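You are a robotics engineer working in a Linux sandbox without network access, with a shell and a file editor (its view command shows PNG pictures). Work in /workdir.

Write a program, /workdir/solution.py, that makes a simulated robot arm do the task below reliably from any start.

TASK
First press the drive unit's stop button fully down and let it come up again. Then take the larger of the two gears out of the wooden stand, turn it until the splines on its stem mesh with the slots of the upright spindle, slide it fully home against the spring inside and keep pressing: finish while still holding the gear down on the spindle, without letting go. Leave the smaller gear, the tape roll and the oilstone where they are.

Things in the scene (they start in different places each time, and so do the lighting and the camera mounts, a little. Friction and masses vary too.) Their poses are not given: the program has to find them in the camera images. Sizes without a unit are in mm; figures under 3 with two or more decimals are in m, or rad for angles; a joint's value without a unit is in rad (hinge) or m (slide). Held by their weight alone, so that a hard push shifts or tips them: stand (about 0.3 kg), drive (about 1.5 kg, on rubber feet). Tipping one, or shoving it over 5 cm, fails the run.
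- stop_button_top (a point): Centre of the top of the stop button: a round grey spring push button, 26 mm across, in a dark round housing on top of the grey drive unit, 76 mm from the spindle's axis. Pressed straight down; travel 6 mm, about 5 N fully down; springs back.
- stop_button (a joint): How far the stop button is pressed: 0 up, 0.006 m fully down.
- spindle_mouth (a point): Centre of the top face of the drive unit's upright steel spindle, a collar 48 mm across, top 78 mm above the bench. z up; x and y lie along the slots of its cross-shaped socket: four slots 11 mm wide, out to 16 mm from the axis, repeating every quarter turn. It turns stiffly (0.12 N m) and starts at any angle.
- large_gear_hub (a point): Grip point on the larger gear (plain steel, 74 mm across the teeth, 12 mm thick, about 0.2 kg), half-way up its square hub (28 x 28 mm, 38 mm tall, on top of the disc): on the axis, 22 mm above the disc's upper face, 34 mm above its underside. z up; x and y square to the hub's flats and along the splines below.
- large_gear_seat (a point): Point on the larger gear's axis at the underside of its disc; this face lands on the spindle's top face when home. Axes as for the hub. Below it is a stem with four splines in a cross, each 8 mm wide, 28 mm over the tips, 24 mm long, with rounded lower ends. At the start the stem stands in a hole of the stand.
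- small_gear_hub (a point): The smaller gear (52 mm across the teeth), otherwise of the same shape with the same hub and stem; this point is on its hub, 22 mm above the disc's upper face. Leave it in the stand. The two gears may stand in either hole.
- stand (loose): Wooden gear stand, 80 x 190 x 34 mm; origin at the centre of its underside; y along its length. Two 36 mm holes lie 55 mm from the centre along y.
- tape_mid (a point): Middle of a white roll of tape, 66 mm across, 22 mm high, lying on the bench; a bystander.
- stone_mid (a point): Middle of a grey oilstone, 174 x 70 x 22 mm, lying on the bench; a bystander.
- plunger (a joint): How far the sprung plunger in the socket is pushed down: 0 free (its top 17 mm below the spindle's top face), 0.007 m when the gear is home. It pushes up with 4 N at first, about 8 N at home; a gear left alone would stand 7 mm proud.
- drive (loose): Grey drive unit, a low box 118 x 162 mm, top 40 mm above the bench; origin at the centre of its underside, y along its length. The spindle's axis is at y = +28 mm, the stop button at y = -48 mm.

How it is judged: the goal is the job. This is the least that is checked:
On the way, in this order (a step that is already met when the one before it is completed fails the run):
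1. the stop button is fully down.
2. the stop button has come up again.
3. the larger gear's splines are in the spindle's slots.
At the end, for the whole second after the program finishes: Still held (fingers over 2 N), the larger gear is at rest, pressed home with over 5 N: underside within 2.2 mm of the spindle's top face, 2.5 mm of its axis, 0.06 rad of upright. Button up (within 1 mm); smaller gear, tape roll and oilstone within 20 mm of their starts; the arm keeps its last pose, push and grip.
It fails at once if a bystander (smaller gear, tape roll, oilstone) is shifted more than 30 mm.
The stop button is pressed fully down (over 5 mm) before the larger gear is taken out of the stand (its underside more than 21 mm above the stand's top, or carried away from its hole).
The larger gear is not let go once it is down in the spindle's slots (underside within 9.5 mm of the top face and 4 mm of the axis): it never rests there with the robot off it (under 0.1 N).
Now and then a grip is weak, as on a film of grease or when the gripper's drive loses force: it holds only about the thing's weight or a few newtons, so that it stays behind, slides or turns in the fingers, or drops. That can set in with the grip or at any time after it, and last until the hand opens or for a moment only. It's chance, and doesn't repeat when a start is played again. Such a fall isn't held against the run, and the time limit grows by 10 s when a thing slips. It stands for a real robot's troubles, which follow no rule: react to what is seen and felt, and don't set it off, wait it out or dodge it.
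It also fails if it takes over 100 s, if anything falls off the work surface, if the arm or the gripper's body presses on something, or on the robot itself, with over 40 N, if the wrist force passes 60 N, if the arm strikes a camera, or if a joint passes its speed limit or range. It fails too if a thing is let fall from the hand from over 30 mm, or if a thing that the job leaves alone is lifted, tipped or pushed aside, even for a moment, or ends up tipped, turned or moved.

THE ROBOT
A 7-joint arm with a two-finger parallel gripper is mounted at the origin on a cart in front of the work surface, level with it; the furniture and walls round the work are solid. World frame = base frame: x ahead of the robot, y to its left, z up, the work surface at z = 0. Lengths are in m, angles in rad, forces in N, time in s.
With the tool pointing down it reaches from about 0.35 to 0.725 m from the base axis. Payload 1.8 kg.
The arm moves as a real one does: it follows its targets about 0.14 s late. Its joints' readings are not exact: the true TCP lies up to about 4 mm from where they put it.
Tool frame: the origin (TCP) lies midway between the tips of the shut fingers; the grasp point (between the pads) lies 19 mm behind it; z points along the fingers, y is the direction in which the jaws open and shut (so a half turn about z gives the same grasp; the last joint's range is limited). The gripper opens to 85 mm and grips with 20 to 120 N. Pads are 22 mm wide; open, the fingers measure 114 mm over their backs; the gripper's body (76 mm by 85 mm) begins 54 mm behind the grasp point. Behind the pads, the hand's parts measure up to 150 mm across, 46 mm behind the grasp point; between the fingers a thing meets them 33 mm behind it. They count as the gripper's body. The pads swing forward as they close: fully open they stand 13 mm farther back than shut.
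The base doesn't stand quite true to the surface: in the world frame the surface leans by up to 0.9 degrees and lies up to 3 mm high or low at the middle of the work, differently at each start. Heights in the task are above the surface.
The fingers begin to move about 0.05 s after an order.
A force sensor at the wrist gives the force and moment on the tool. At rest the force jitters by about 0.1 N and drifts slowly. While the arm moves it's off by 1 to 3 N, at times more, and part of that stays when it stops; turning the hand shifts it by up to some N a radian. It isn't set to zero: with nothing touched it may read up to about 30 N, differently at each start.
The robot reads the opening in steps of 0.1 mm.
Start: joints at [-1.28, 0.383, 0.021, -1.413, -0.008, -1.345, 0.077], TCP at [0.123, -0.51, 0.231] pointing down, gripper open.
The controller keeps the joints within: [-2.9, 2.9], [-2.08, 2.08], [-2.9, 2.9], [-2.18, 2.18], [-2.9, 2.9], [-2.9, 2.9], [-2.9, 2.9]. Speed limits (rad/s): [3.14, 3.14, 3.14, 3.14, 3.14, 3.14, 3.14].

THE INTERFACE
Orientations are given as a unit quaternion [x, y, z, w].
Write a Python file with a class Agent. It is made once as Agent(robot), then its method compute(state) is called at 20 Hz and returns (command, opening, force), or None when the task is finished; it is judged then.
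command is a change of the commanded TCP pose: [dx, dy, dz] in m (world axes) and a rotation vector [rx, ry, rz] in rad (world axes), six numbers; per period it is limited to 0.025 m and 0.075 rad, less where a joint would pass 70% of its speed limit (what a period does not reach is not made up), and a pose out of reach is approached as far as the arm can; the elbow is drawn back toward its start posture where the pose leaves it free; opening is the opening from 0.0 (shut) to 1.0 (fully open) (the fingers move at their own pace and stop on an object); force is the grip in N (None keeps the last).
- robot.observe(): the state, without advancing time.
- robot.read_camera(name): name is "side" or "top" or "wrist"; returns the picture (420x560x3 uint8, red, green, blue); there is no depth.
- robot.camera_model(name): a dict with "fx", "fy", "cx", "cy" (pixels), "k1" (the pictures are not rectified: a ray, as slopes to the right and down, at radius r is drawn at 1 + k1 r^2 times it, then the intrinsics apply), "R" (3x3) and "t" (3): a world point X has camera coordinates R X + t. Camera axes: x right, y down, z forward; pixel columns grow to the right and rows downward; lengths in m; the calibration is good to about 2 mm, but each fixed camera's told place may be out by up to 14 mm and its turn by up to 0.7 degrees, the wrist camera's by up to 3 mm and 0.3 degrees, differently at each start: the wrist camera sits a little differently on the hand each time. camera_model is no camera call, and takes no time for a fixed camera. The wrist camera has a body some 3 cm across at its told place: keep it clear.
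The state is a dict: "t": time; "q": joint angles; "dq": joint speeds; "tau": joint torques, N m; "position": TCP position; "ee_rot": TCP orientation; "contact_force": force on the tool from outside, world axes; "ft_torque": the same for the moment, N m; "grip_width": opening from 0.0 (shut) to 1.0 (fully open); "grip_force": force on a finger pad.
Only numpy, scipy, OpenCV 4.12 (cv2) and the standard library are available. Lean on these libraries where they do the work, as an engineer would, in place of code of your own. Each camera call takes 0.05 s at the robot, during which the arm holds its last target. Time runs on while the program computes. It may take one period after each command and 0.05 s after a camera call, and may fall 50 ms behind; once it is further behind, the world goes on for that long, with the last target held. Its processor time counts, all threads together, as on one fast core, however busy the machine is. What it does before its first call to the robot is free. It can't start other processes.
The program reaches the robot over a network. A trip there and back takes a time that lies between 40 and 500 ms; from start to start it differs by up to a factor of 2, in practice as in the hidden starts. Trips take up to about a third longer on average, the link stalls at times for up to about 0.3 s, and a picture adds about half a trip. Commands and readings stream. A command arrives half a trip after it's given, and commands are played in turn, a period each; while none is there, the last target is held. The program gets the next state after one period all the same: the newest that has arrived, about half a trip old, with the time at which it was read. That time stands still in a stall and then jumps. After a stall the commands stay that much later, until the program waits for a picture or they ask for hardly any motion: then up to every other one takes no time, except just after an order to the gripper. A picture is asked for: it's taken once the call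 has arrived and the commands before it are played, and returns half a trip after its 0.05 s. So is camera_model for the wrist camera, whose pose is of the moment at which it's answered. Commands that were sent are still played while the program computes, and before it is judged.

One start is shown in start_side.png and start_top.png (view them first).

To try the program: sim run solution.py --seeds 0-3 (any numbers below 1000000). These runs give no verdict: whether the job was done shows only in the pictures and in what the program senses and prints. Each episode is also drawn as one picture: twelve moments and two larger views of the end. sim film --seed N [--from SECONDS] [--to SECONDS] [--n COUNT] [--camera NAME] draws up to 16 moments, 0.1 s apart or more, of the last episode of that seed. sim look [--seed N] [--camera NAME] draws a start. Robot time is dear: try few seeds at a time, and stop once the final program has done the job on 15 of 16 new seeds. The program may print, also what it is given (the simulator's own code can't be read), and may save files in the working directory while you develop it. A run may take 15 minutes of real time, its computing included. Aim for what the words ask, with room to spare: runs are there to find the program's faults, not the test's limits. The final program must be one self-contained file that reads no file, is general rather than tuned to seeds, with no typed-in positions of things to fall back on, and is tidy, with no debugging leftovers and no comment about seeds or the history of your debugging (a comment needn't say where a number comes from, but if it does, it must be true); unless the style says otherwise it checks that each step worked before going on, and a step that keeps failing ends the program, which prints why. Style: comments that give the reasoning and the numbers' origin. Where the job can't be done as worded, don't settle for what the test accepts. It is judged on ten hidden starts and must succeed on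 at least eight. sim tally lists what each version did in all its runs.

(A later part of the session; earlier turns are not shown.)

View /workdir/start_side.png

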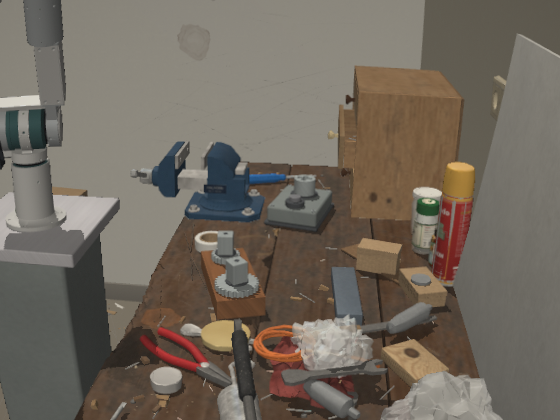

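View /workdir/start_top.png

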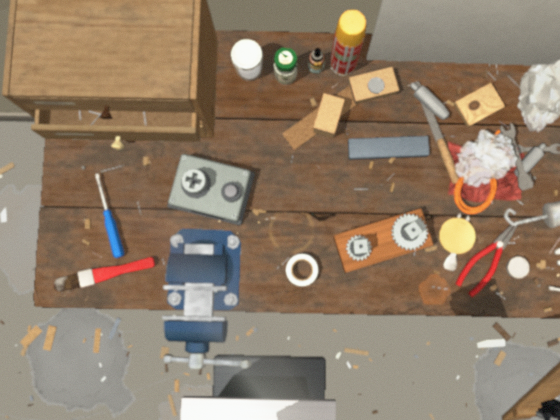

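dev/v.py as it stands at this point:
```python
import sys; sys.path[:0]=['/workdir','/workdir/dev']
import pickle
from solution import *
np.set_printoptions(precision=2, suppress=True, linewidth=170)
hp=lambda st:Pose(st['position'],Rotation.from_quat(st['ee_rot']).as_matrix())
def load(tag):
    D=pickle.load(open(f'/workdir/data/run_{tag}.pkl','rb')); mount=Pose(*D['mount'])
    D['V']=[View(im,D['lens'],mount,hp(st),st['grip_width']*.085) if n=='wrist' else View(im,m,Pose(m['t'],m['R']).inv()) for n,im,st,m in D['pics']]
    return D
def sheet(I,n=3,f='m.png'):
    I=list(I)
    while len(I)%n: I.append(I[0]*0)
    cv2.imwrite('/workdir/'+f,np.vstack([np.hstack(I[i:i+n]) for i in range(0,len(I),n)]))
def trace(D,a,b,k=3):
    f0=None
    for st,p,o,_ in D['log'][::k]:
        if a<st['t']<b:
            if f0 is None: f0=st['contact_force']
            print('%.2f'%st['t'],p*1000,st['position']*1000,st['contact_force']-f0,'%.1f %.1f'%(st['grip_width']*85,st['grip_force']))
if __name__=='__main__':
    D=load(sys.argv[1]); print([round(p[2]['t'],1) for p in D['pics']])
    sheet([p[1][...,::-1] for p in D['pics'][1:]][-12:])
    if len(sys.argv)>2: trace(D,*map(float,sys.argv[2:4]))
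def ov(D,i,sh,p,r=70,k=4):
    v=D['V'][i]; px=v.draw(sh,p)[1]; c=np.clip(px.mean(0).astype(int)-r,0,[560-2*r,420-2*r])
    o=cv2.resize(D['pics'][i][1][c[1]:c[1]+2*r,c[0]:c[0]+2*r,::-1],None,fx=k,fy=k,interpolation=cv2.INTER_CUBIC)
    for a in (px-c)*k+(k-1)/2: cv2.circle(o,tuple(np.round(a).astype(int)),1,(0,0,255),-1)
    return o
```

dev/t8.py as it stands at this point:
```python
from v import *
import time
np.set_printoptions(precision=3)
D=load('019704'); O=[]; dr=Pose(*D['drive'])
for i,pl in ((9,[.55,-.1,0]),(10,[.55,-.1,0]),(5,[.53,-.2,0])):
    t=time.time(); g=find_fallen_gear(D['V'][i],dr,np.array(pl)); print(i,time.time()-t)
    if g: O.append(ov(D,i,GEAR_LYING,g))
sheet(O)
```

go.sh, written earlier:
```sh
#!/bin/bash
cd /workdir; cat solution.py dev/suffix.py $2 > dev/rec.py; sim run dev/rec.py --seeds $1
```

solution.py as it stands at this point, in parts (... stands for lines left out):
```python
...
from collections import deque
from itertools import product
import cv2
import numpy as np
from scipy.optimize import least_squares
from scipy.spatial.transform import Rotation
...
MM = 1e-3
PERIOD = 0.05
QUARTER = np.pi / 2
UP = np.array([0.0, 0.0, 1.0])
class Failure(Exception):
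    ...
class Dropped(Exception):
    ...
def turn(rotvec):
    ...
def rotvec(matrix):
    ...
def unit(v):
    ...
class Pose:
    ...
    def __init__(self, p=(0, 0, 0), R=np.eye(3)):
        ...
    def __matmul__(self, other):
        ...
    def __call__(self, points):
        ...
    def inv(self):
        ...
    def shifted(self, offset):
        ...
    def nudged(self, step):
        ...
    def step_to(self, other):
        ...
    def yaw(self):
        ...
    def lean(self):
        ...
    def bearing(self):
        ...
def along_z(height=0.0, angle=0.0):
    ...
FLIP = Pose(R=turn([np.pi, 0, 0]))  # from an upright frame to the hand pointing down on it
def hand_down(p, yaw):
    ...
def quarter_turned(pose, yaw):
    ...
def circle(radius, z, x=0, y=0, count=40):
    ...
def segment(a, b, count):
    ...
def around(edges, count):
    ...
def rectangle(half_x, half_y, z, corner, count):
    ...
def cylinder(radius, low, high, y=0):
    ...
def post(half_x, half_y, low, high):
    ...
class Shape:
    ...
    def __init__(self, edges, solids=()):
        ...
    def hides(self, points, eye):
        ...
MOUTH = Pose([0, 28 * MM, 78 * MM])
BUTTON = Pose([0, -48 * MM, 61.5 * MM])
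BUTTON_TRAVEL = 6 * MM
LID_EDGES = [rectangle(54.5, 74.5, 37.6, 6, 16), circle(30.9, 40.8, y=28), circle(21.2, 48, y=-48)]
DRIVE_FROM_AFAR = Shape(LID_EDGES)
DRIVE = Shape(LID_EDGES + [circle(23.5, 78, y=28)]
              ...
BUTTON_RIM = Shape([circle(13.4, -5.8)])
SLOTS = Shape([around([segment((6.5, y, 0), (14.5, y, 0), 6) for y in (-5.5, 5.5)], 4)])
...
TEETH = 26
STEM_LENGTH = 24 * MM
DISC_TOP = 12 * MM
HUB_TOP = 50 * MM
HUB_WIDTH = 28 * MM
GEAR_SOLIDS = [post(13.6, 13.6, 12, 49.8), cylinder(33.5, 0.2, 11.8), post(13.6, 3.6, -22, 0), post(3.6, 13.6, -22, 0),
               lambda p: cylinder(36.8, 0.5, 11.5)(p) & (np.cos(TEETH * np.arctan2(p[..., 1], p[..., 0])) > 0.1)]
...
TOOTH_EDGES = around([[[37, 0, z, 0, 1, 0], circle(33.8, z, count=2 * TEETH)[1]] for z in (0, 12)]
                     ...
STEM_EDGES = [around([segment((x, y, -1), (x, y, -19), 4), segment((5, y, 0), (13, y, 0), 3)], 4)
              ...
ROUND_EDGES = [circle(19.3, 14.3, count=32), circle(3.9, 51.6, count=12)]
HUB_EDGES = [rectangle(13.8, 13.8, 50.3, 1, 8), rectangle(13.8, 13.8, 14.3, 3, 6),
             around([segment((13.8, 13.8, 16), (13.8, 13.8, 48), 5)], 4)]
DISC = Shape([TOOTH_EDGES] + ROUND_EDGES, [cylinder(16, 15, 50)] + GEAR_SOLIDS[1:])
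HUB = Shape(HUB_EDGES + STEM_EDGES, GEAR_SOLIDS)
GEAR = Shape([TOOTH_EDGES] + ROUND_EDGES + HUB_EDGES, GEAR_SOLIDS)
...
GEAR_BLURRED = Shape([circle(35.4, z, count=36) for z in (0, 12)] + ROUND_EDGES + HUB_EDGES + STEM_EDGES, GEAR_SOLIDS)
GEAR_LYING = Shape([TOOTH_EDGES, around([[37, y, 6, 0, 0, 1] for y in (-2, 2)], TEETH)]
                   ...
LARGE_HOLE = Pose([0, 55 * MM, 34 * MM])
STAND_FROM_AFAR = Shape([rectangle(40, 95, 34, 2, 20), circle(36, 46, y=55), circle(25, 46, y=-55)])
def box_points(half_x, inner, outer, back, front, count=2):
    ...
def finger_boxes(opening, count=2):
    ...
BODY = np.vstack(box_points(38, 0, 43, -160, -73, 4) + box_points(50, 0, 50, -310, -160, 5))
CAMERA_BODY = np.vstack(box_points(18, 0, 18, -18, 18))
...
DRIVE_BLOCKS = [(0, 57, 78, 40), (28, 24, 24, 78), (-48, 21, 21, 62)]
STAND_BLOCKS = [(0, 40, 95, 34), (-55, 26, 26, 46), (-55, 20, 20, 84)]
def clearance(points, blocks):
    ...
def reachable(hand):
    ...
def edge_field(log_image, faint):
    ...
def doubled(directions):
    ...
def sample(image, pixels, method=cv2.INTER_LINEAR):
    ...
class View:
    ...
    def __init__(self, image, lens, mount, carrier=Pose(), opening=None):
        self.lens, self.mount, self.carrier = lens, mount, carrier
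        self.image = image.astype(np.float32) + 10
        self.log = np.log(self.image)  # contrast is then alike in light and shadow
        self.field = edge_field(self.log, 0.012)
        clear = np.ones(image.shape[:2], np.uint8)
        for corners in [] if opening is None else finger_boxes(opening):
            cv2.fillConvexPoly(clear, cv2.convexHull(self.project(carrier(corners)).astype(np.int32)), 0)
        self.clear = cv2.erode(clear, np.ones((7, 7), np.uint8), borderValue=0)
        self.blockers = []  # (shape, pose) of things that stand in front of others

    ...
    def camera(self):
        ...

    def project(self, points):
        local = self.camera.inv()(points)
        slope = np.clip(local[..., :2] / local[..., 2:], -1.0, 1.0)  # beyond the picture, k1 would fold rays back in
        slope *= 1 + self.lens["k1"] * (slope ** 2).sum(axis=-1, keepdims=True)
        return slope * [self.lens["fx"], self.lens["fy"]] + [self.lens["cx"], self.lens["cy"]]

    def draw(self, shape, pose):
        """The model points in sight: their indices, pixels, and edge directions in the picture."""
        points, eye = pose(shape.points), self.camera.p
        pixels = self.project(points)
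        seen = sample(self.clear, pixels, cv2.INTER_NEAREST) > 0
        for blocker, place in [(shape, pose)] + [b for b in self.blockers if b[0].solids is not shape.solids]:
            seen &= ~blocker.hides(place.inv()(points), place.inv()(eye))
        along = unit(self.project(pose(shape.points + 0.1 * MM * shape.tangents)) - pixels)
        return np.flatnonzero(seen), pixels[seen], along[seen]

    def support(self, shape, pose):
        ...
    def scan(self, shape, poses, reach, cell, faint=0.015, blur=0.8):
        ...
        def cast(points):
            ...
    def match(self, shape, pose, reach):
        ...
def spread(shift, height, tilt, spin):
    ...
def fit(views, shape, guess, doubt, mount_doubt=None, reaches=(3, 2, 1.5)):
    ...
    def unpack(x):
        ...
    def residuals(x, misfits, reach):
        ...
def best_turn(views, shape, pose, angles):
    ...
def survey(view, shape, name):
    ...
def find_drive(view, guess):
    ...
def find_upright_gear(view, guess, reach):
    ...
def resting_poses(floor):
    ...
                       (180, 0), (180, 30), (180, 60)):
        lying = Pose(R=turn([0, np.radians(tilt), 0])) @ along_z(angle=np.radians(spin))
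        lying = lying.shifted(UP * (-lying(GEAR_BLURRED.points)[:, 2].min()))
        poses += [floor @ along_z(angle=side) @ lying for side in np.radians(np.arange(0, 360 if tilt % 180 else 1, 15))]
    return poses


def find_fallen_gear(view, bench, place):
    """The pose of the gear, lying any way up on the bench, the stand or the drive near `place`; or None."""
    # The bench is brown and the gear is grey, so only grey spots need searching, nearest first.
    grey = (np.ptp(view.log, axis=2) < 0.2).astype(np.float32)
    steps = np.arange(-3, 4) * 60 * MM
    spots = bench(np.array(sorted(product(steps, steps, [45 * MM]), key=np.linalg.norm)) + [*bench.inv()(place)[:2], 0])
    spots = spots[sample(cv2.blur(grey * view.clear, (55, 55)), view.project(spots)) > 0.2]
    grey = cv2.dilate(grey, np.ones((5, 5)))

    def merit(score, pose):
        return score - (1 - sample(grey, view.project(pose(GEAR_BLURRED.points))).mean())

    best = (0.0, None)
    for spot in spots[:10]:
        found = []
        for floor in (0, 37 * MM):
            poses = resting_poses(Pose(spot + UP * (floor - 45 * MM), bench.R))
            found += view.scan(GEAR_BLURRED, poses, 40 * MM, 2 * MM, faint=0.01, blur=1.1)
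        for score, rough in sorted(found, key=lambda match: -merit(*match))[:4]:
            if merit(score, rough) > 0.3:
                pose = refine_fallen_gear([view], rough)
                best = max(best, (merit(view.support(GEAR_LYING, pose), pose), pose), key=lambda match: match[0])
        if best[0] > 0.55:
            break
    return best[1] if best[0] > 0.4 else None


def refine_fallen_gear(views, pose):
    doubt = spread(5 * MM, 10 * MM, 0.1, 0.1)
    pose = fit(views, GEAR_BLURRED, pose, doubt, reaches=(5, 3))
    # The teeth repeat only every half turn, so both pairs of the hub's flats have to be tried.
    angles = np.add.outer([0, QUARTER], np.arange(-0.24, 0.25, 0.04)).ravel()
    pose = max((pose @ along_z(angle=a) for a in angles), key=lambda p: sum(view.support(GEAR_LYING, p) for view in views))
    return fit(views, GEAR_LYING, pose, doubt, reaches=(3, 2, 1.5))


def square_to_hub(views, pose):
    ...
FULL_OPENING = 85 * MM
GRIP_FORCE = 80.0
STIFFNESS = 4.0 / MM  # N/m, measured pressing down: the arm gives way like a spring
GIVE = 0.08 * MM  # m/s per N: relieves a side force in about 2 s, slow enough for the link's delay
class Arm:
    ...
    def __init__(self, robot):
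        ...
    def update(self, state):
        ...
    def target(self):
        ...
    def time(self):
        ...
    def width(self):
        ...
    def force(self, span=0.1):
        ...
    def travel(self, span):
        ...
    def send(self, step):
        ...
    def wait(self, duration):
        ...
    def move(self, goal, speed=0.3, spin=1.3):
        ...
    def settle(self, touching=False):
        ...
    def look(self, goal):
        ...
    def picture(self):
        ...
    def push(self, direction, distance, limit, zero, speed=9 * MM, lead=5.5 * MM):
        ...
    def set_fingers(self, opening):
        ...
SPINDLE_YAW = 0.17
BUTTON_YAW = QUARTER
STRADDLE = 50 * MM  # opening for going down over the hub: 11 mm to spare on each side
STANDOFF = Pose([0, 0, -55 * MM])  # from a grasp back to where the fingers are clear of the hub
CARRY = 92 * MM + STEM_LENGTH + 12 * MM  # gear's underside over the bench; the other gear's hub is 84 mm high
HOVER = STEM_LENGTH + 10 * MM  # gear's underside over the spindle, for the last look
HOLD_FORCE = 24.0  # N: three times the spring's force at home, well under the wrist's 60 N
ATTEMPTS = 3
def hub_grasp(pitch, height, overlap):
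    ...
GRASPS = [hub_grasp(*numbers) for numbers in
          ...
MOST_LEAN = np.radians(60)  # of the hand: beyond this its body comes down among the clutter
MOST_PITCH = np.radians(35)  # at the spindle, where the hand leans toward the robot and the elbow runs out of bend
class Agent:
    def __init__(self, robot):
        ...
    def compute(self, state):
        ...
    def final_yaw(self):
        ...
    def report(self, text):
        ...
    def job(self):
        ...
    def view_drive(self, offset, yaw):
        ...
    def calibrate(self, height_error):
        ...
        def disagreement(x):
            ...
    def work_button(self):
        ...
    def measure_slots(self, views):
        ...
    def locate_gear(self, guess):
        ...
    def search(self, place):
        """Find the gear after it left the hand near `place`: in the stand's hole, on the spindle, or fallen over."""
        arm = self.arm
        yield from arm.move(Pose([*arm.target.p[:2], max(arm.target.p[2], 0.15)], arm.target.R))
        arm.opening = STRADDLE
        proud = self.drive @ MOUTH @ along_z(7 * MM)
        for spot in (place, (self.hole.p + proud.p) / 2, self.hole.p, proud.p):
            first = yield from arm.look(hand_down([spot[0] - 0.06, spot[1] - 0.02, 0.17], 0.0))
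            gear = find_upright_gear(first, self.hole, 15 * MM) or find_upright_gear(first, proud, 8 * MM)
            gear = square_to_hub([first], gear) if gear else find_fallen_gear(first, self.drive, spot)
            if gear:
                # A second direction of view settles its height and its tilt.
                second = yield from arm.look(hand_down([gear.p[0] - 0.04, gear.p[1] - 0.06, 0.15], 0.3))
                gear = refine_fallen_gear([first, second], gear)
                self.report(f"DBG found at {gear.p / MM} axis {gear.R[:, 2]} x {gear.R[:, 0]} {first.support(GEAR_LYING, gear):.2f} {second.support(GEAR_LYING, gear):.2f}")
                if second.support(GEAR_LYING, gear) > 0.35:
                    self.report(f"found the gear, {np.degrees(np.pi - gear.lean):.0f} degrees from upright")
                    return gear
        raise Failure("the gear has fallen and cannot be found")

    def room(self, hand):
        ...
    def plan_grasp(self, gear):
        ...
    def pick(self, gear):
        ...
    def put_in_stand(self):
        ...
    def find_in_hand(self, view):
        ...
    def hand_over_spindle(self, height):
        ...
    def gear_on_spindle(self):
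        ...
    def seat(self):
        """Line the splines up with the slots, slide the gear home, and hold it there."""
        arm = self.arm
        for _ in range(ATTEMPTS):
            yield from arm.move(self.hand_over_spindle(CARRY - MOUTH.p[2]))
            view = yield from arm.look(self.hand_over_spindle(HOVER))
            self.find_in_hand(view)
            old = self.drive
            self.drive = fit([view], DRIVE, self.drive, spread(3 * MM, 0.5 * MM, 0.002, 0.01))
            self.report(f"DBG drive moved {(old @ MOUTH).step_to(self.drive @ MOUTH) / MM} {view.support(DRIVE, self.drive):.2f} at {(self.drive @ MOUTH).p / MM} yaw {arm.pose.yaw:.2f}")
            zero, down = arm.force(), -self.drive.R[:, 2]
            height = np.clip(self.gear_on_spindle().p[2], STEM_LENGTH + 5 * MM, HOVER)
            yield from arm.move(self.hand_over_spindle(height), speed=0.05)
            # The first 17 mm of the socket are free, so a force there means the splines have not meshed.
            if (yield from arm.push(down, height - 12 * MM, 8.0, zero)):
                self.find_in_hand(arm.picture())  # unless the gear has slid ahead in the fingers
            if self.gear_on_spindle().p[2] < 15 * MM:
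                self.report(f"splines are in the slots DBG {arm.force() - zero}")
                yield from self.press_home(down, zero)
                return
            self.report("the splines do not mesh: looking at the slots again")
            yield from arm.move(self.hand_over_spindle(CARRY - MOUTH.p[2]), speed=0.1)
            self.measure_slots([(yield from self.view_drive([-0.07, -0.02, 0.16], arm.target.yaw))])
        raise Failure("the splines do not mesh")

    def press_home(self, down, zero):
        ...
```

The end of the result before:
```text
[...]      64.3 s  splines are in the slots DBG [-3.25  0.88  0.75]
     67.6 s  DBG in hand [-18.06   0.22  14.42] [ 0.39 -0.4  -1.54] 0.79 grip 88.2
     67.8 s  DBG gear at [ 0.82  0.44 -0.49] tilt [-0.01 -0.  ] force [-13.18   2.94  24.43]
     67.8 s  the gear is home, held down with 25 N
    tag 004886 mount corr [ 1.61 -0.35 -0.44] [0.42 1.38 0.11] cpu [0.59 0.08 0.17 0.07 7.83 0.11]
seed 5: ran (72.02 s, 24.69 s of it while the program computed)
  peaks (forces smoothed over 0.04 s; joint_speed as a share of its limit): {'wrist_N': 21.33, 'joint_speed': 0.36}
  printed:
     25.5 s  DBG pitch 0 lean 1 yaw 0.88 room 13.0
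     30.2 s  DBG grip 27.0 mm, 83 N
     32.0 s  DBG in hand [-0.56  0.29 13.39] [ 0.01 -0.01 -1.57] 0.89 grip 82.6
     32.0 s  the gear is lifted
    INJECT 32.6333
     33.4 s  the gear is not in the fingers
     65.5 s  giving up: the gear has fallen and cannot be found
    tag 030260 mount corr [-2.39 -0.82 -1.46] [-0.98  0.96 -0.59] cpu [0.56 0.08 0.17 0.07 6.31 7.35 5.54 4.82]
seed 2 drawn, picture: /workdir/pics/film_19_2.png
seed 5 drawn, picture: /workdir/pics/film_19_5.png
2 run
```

```bash
cd /workdir; python3 - <<'E'
import sys; sys.path.insert(0,'dev')
from v import *
A=load('004886'); B=load('030260')
print(len(A['pics']),len(B['pics']),[round(p[2]['t'],1) for p in A['pics']])
sheet([p[1][...,::-1] for p in A['pics'][7:12]+B['pics'][7:11]])
E
```

View /workdir/m.png

```text
12 11 [0.7, 6.2, 9.6, 17.1, 21.1, 24.6, 30.2, 36.0, 46.7, 56.9, 61.2, 67.6]
```

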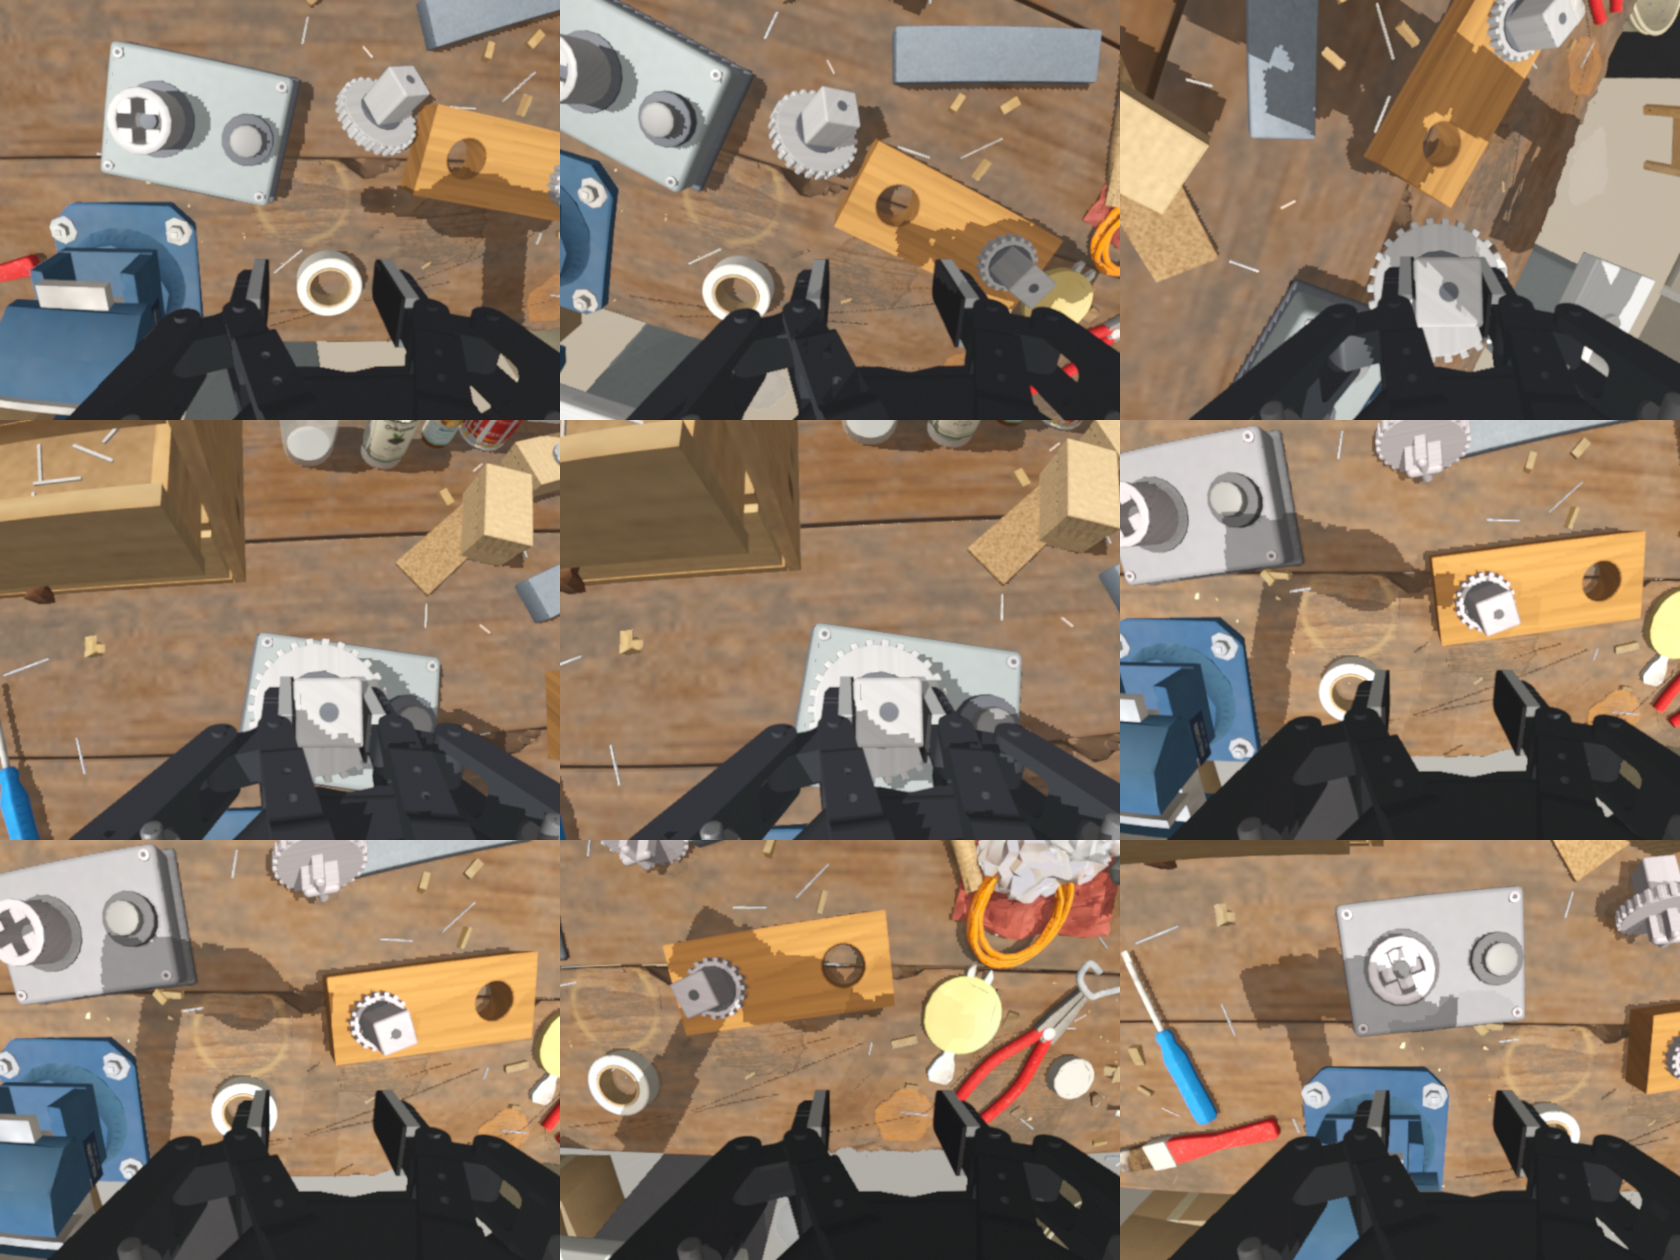

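```bash
cd /workdir; python3 - <<'E'
s=open('solution.py').read()
def rep(a,b,new):
    global s
    i=s.index(a); j=s.index(b,i) if b else len(s); s=s[:i]+new+s[j:]
def sub(a,b):
    global s
    assert a in s,a
    s=s.replace(a,b)
rep("def find_fallen_gear","def refine_fallen",'''def grey_spots(view, grey, drive, stand):
    """Places, at the height of a lying gear, of grey patches that are not the drive or the smaller gear."""
    strange = grey * view.clear
    for owner, blocks in ((drive, DRIVE_BLOCKS), (stand, STAND_BLOCKS[1:])):
        for middle, half_x, half_y, top in blocks:
            corners = MM * np.array(list(product((-half_x, half_x), (middle - half_y, middle + half_y), (0, top))))
            view.blank(strange, owner(corners))
    cell = 5 * MM
    steps = np.arange(-0.5, 0.5, cell)
    plane = drive(np.stack(np.broadcast_arrays(steps, steps[:, None], 35 * MM), axis=-1))
    cover = cv2.GaussianBlur(sample(strange, view.project(plane)), (0, 0), 15 * MM / cell)
    return list(plane[(cover > 0.5) & (cover == cv2.dilate(cover, np.ones((13, 13))))])


def find_fallen_gear(view, drive, stand, place):
    """The pose of the gear, lying any way up on the bench, the stand or the drive; None if it is not in sight."""
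    # The bench is brown, so grey patches are searched, nearest to `place` first; then the drive's own lid.
    grey = (np.ptp(view.log, axis=2) < 0.2).astype(np.float32)
    spots = sorted(grey_spots(view, grey, drive, stand), key=lambda spot: np.linalg.norm(spot - place))[:4]
    spots += list(drive(MM * np.array(list(product((-35, 35), (-50, 30), [35])))))
    grey = cv2.dilate(grey, np.ones((5, 5)))

    def merit(score, pose):
        return score - (1 - sample(grey, view.project(pose(GEAR_BLURRED.points))).mean())

    best = (0.0, None)
    for spot in spots:
        found = []
        for floor in (0, 37 * MM):
            poses = resting_poses(Pose(spot + UP * (floor - 35 * MM), drive.R))
            found += view.scan(GEAR_BLURRED, poses, 40 * MM, 2 * MM, faint=0.01, blur=1.1)
        for score, rough in sorted(found, key=lambda match: -merit(*match))[:4]:
            if merit(score, rough) > 0.3:
                pose = refine_fallen_gear([view], rough)
                best = max(best, (merit(view.support(GEAR_LYING, pose), pose), pose), key=lambda match: match[0])
        if DEBUG: print(spot, best[0])
        if best[0] > 0.45:
            break
    return best[1] if best[0] > 0.35 else None


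''')
sub("MM = 1e-3\n","DEBUG = False\nMM = 1e-3\n")
sub('''        clear = np.ones(image.shape[:2], np.uint8)
        for corners in [] if opening is None else finger_boxes(opening):
            cv2.fillConvexPoly(clear, cv2.convexHull(self.project(carrier(corners)).astype(np.int32)), 0)
''','''        clear = np.ones(image.shape[:2], np.uint8)
        for corners in [] if opening is None else finger_boxes(opening):
            self.blank(clear, carrier(corners))
''')
sub('''    def draw(self, shape, pose):''','''    def blank(self, mask, corners):
        """Zero the mask where a convex body with these corners appears."""
        cv2.fillConvexPoly(mask, cv2.convexHull(self.project(corners).astype(np.int32)), 0)

    def draw(self, shape, pose):''')
sub('''        for spot in (place, (self.hole.p + proud.p) / 2, self.hole.p, proud.p):
            first = yield from arm.look(hand_down([spot[0] - 0.06, spot[1] - 0.02, 0.17], 0.0))
''','''        # The picture is wide, so it is ahead and back that the gear can roll out of it.
        for ahead in (-0.03, 0.06, -0.12):
            first = yield from arm.look(hand_down([place[0] + ahead, place[1] - 0.02, 0.24], 0.0))
''')
sub("find_fallen_gear(first, self.drive, spot)","find_fallen_gear(first, self.drive, self.stand, place)")
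sub("[gear.p[0] - 0.04, gear.p[1] - 0.06, 0.15], 0.3","[gear.p[0] - 0.06, gear.p[1] - 0.06, 0.17], 0.3")
sub("            self.drive = fit([view], DRIVE, self.drive, spread(3 * MM, 0.5 * MM, 0.002, 0.01))\n",'''            rough = view.scan(DRIVE, [self.drive], 8 * MM, 0.7 * MM)[0][1]
            drive = fit([view], DRIVE, rough, spread(3 * MM, 0.5 * MM, 0.002, 0.01))
            if view.support(DRIVE, drive) > 0.5:
                self.drive = drive
''')
open('solution.py','w').write(s)
E
cat > dev/t8.py <<'E'
from v import *
import time, solution
solution.DEBUG=True
np.set_printoptions(precision=3)
O=[]
for tag,i,pl in (('004886',7,[.55,-.05,.1]),('019704',7,[.55,-.02,.1]),('030260',10,[.55,-.1,.1])):
    D=load(tag); dr=Pose(*D['drive']); st=survey(D['V'][0],STAND_FROM_AFAR,''); st=Pose(st.p+dr.p-survey(D['V'][0],DRIVE_FROM_AFAR,'').p,st.R)
    t=time.time(); g=find_fallen_gear(D['V'][i],dr,st,np.array(pl)); print(i,time.time()-t)
    if g: O.append(ov(D,i,GEAR_LYING,g))
D=load('004886'); v=D['V'][10]; dr=Pose(*D['drive'])
v.blockers.append((GEAR,v.carrier@Pose([-.0176,.0002,.0146],turn([0,-.52,0])@FLIP.R)))
r=v.scan(DRIVE,[dr],.008,.0007)[0]; d=fit([v],DRIVE,r[1],spread(.003,.0005,.002,.01)); print(r[0],dr.step_to(d)*1000,v.support(DRIVE,d),v.support(DRIVE,dr))
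O.append(ov(D,10,DRIVE,d,140,2))
sheet(O)
E
python3 dev/t8.py
```

View /workdir/m.png

```text
[ 0.585 -0.124  0.036] 0.5247046
7 0.8570935726165771
[ 0.562 -0.025  0.036] 0.6085323
7 0.8201215267181396
[ 0.656 -0.122  0.035] 0.0
[0.414 0.345 0.041] 0.0
[0.571 0.01  0.037] 0.10882109
[0.562 0.089 0.038] 0.2256874
[0.641 0.018 0.037] 0.2256874
[0.632 0.097 0.038] 0.2256874
10 4.61971116065979
0.24717995524406433 [-1.562  2.225 -0.055  0.059  0.033 -3.126] 0.8454589240005626 0.2730437570152017
```

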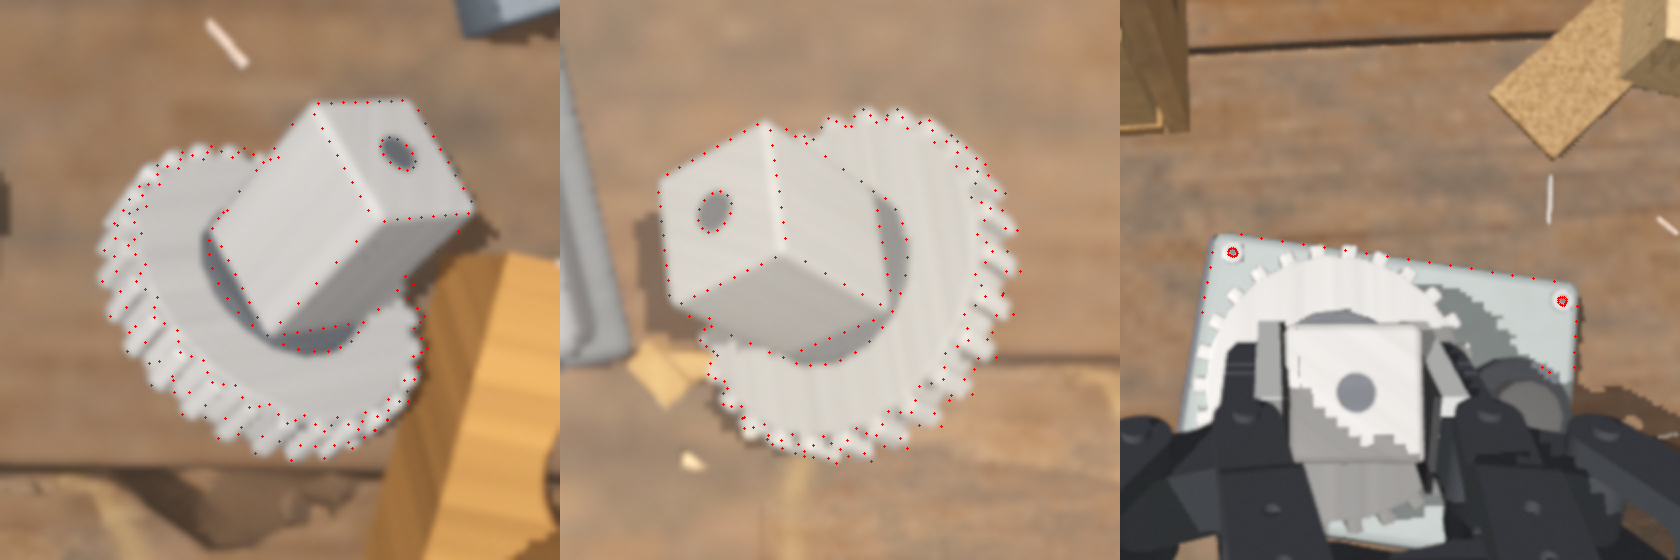

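```bash
cd /workdir; F="button pressed\|slots seen\|DBG rim\|DBG grip\|is lifted"; echo 0.3 > dev/share; dev/go.sh 5 dev/x3.py | grep -v "$F"; echo 0.12 > dev/share; dev/go.sh 9 dev/x3.py | grep -v "$F"; echo 0.8 > dev/share; dev/go.sh 7 dev/x3.py | grep -v "$F"
```

```text
seed 5: ran (58.29 s, 1.78 s of it while the program computed)
  peaks (forces smoothed over 0.04 s; joint_speed as a share of its limit): {'wrist_N': 19.79, 'joint_speed': 0.36}
  printed:
     25.8 s  DBG pitch 0 lean 1 yaw 0.88 room 13.0
     31.0 s  the gear is not in the fingers
     38.1 s  DBG found at [ 539.98 -296.03   32.6 ] axis [-0.   -0.01  1.  ] x [-0.77  0.64  0.  ] 0.69 0.86
     38.1 s  found the gear, 0 degrees from upright
     38.1 s  DBG pitch 0 lean 0 yaw 0.87 room 13.3
     47.2 s  DBG in hand [-0.3   0.36 13.49] [ 0.01 -0.02 -1.57] 0.88 grip 82.6
    INJECT 47.9
     48.7 s  the gear is not in the fingers
     56.7 s  DBG found at [ 625.62 -174.62   36.31] axis [ 0.56  0.75 -0.33] x [-0.62  0.12 -0.77] 0.57 0.47
     56.7 s  found the gear, 110 degrees from upright
     56.7 s  giving up: the gear lies where the hand cannot get at its hub
    tag 030260 mount corr [-2.34 -0.62 -1.81] [-0.1   0.13 -0.11] cpu [0.57 0.07 0.16 0.1  0.82 0.11]
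seed 5 drawn, picture: /workdir/pics/film_20_5.png
1 run
seed 9: ran (47.91 s, 6.63 s of it while the program computed)
  peaks (forces smoothed over 0.04 s; joint_speed as a share of its limit): {'wrist_N': 20.46, 'joint_speed': 0.36}
  printed:
     26.7 s  DBG pitch 0 lean 0 yaw -0.31 room 13.0
     32.5 s  DBG in hand [ 0.01  0.53 13.39] [-0.01 -0.01 -0.  ] 0.87 grip 81.6
    INJECT 32.7583
     33.6 s  the gear is not in the fingers
     46.3 s  DBG found at [613.95 -90.24  34.36] axis [-0.6   0.71 -0.37] x [-0.62 -0.71 -0.35] 0.58 0.55
     46.3 s  found the gear, 111 degrees from upright
     46.3 s  giving up: the gear lies where the hand cannot get at its hub
    tag 066897 mount corr [-0.56 -1.02  0.84] [-0.7   0.26  0.36] cpu [0.56 0.07 0.14 0.06 5.97 0.11]
seed 9 drawn, picture: /workdir/pics/film_21_9.png
1 run
seed 7: ran (60.55 s, 16.41 s of it while the program computed)
  peaks (forces smoothed over 0.04 s; joint_speed as a share of its limit): {'wrist_N': 22.02, 'joint_speed': 0.36}
  printed:
     24.3 s  DBG pitch 0 lean 1 yaw 0.01 room 13.0
     29.7 s  DBG in hand [ 0.13  0.32 13.41] [ 0.   -0.01 -1.57] 0.93 grip 82.5
    INJECT 31.0083
     31.7 s  the gear is not in the fingers
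     59.0 s  DBG found at [496.57 101.97  51.97] axis [ 0.6  -0.08 -0.79] x [-0.79  0.09 -0.61] 0.47 0.57
     59.0 s  found the gear, 143 degrees from upright
     59.0 s  giving up: the gear lies where the hand cannot get at its hub
    tag 035598 mount corr [-0.26  1.08  0.13] [-1.32  1.89 -0.34] cpu [0.58 0.07 0.17 0.06 5.53 4.57 5.84 0.11]
seed 7 drawn, picture: /workdir/pics/film_22_7.png
1 run
```

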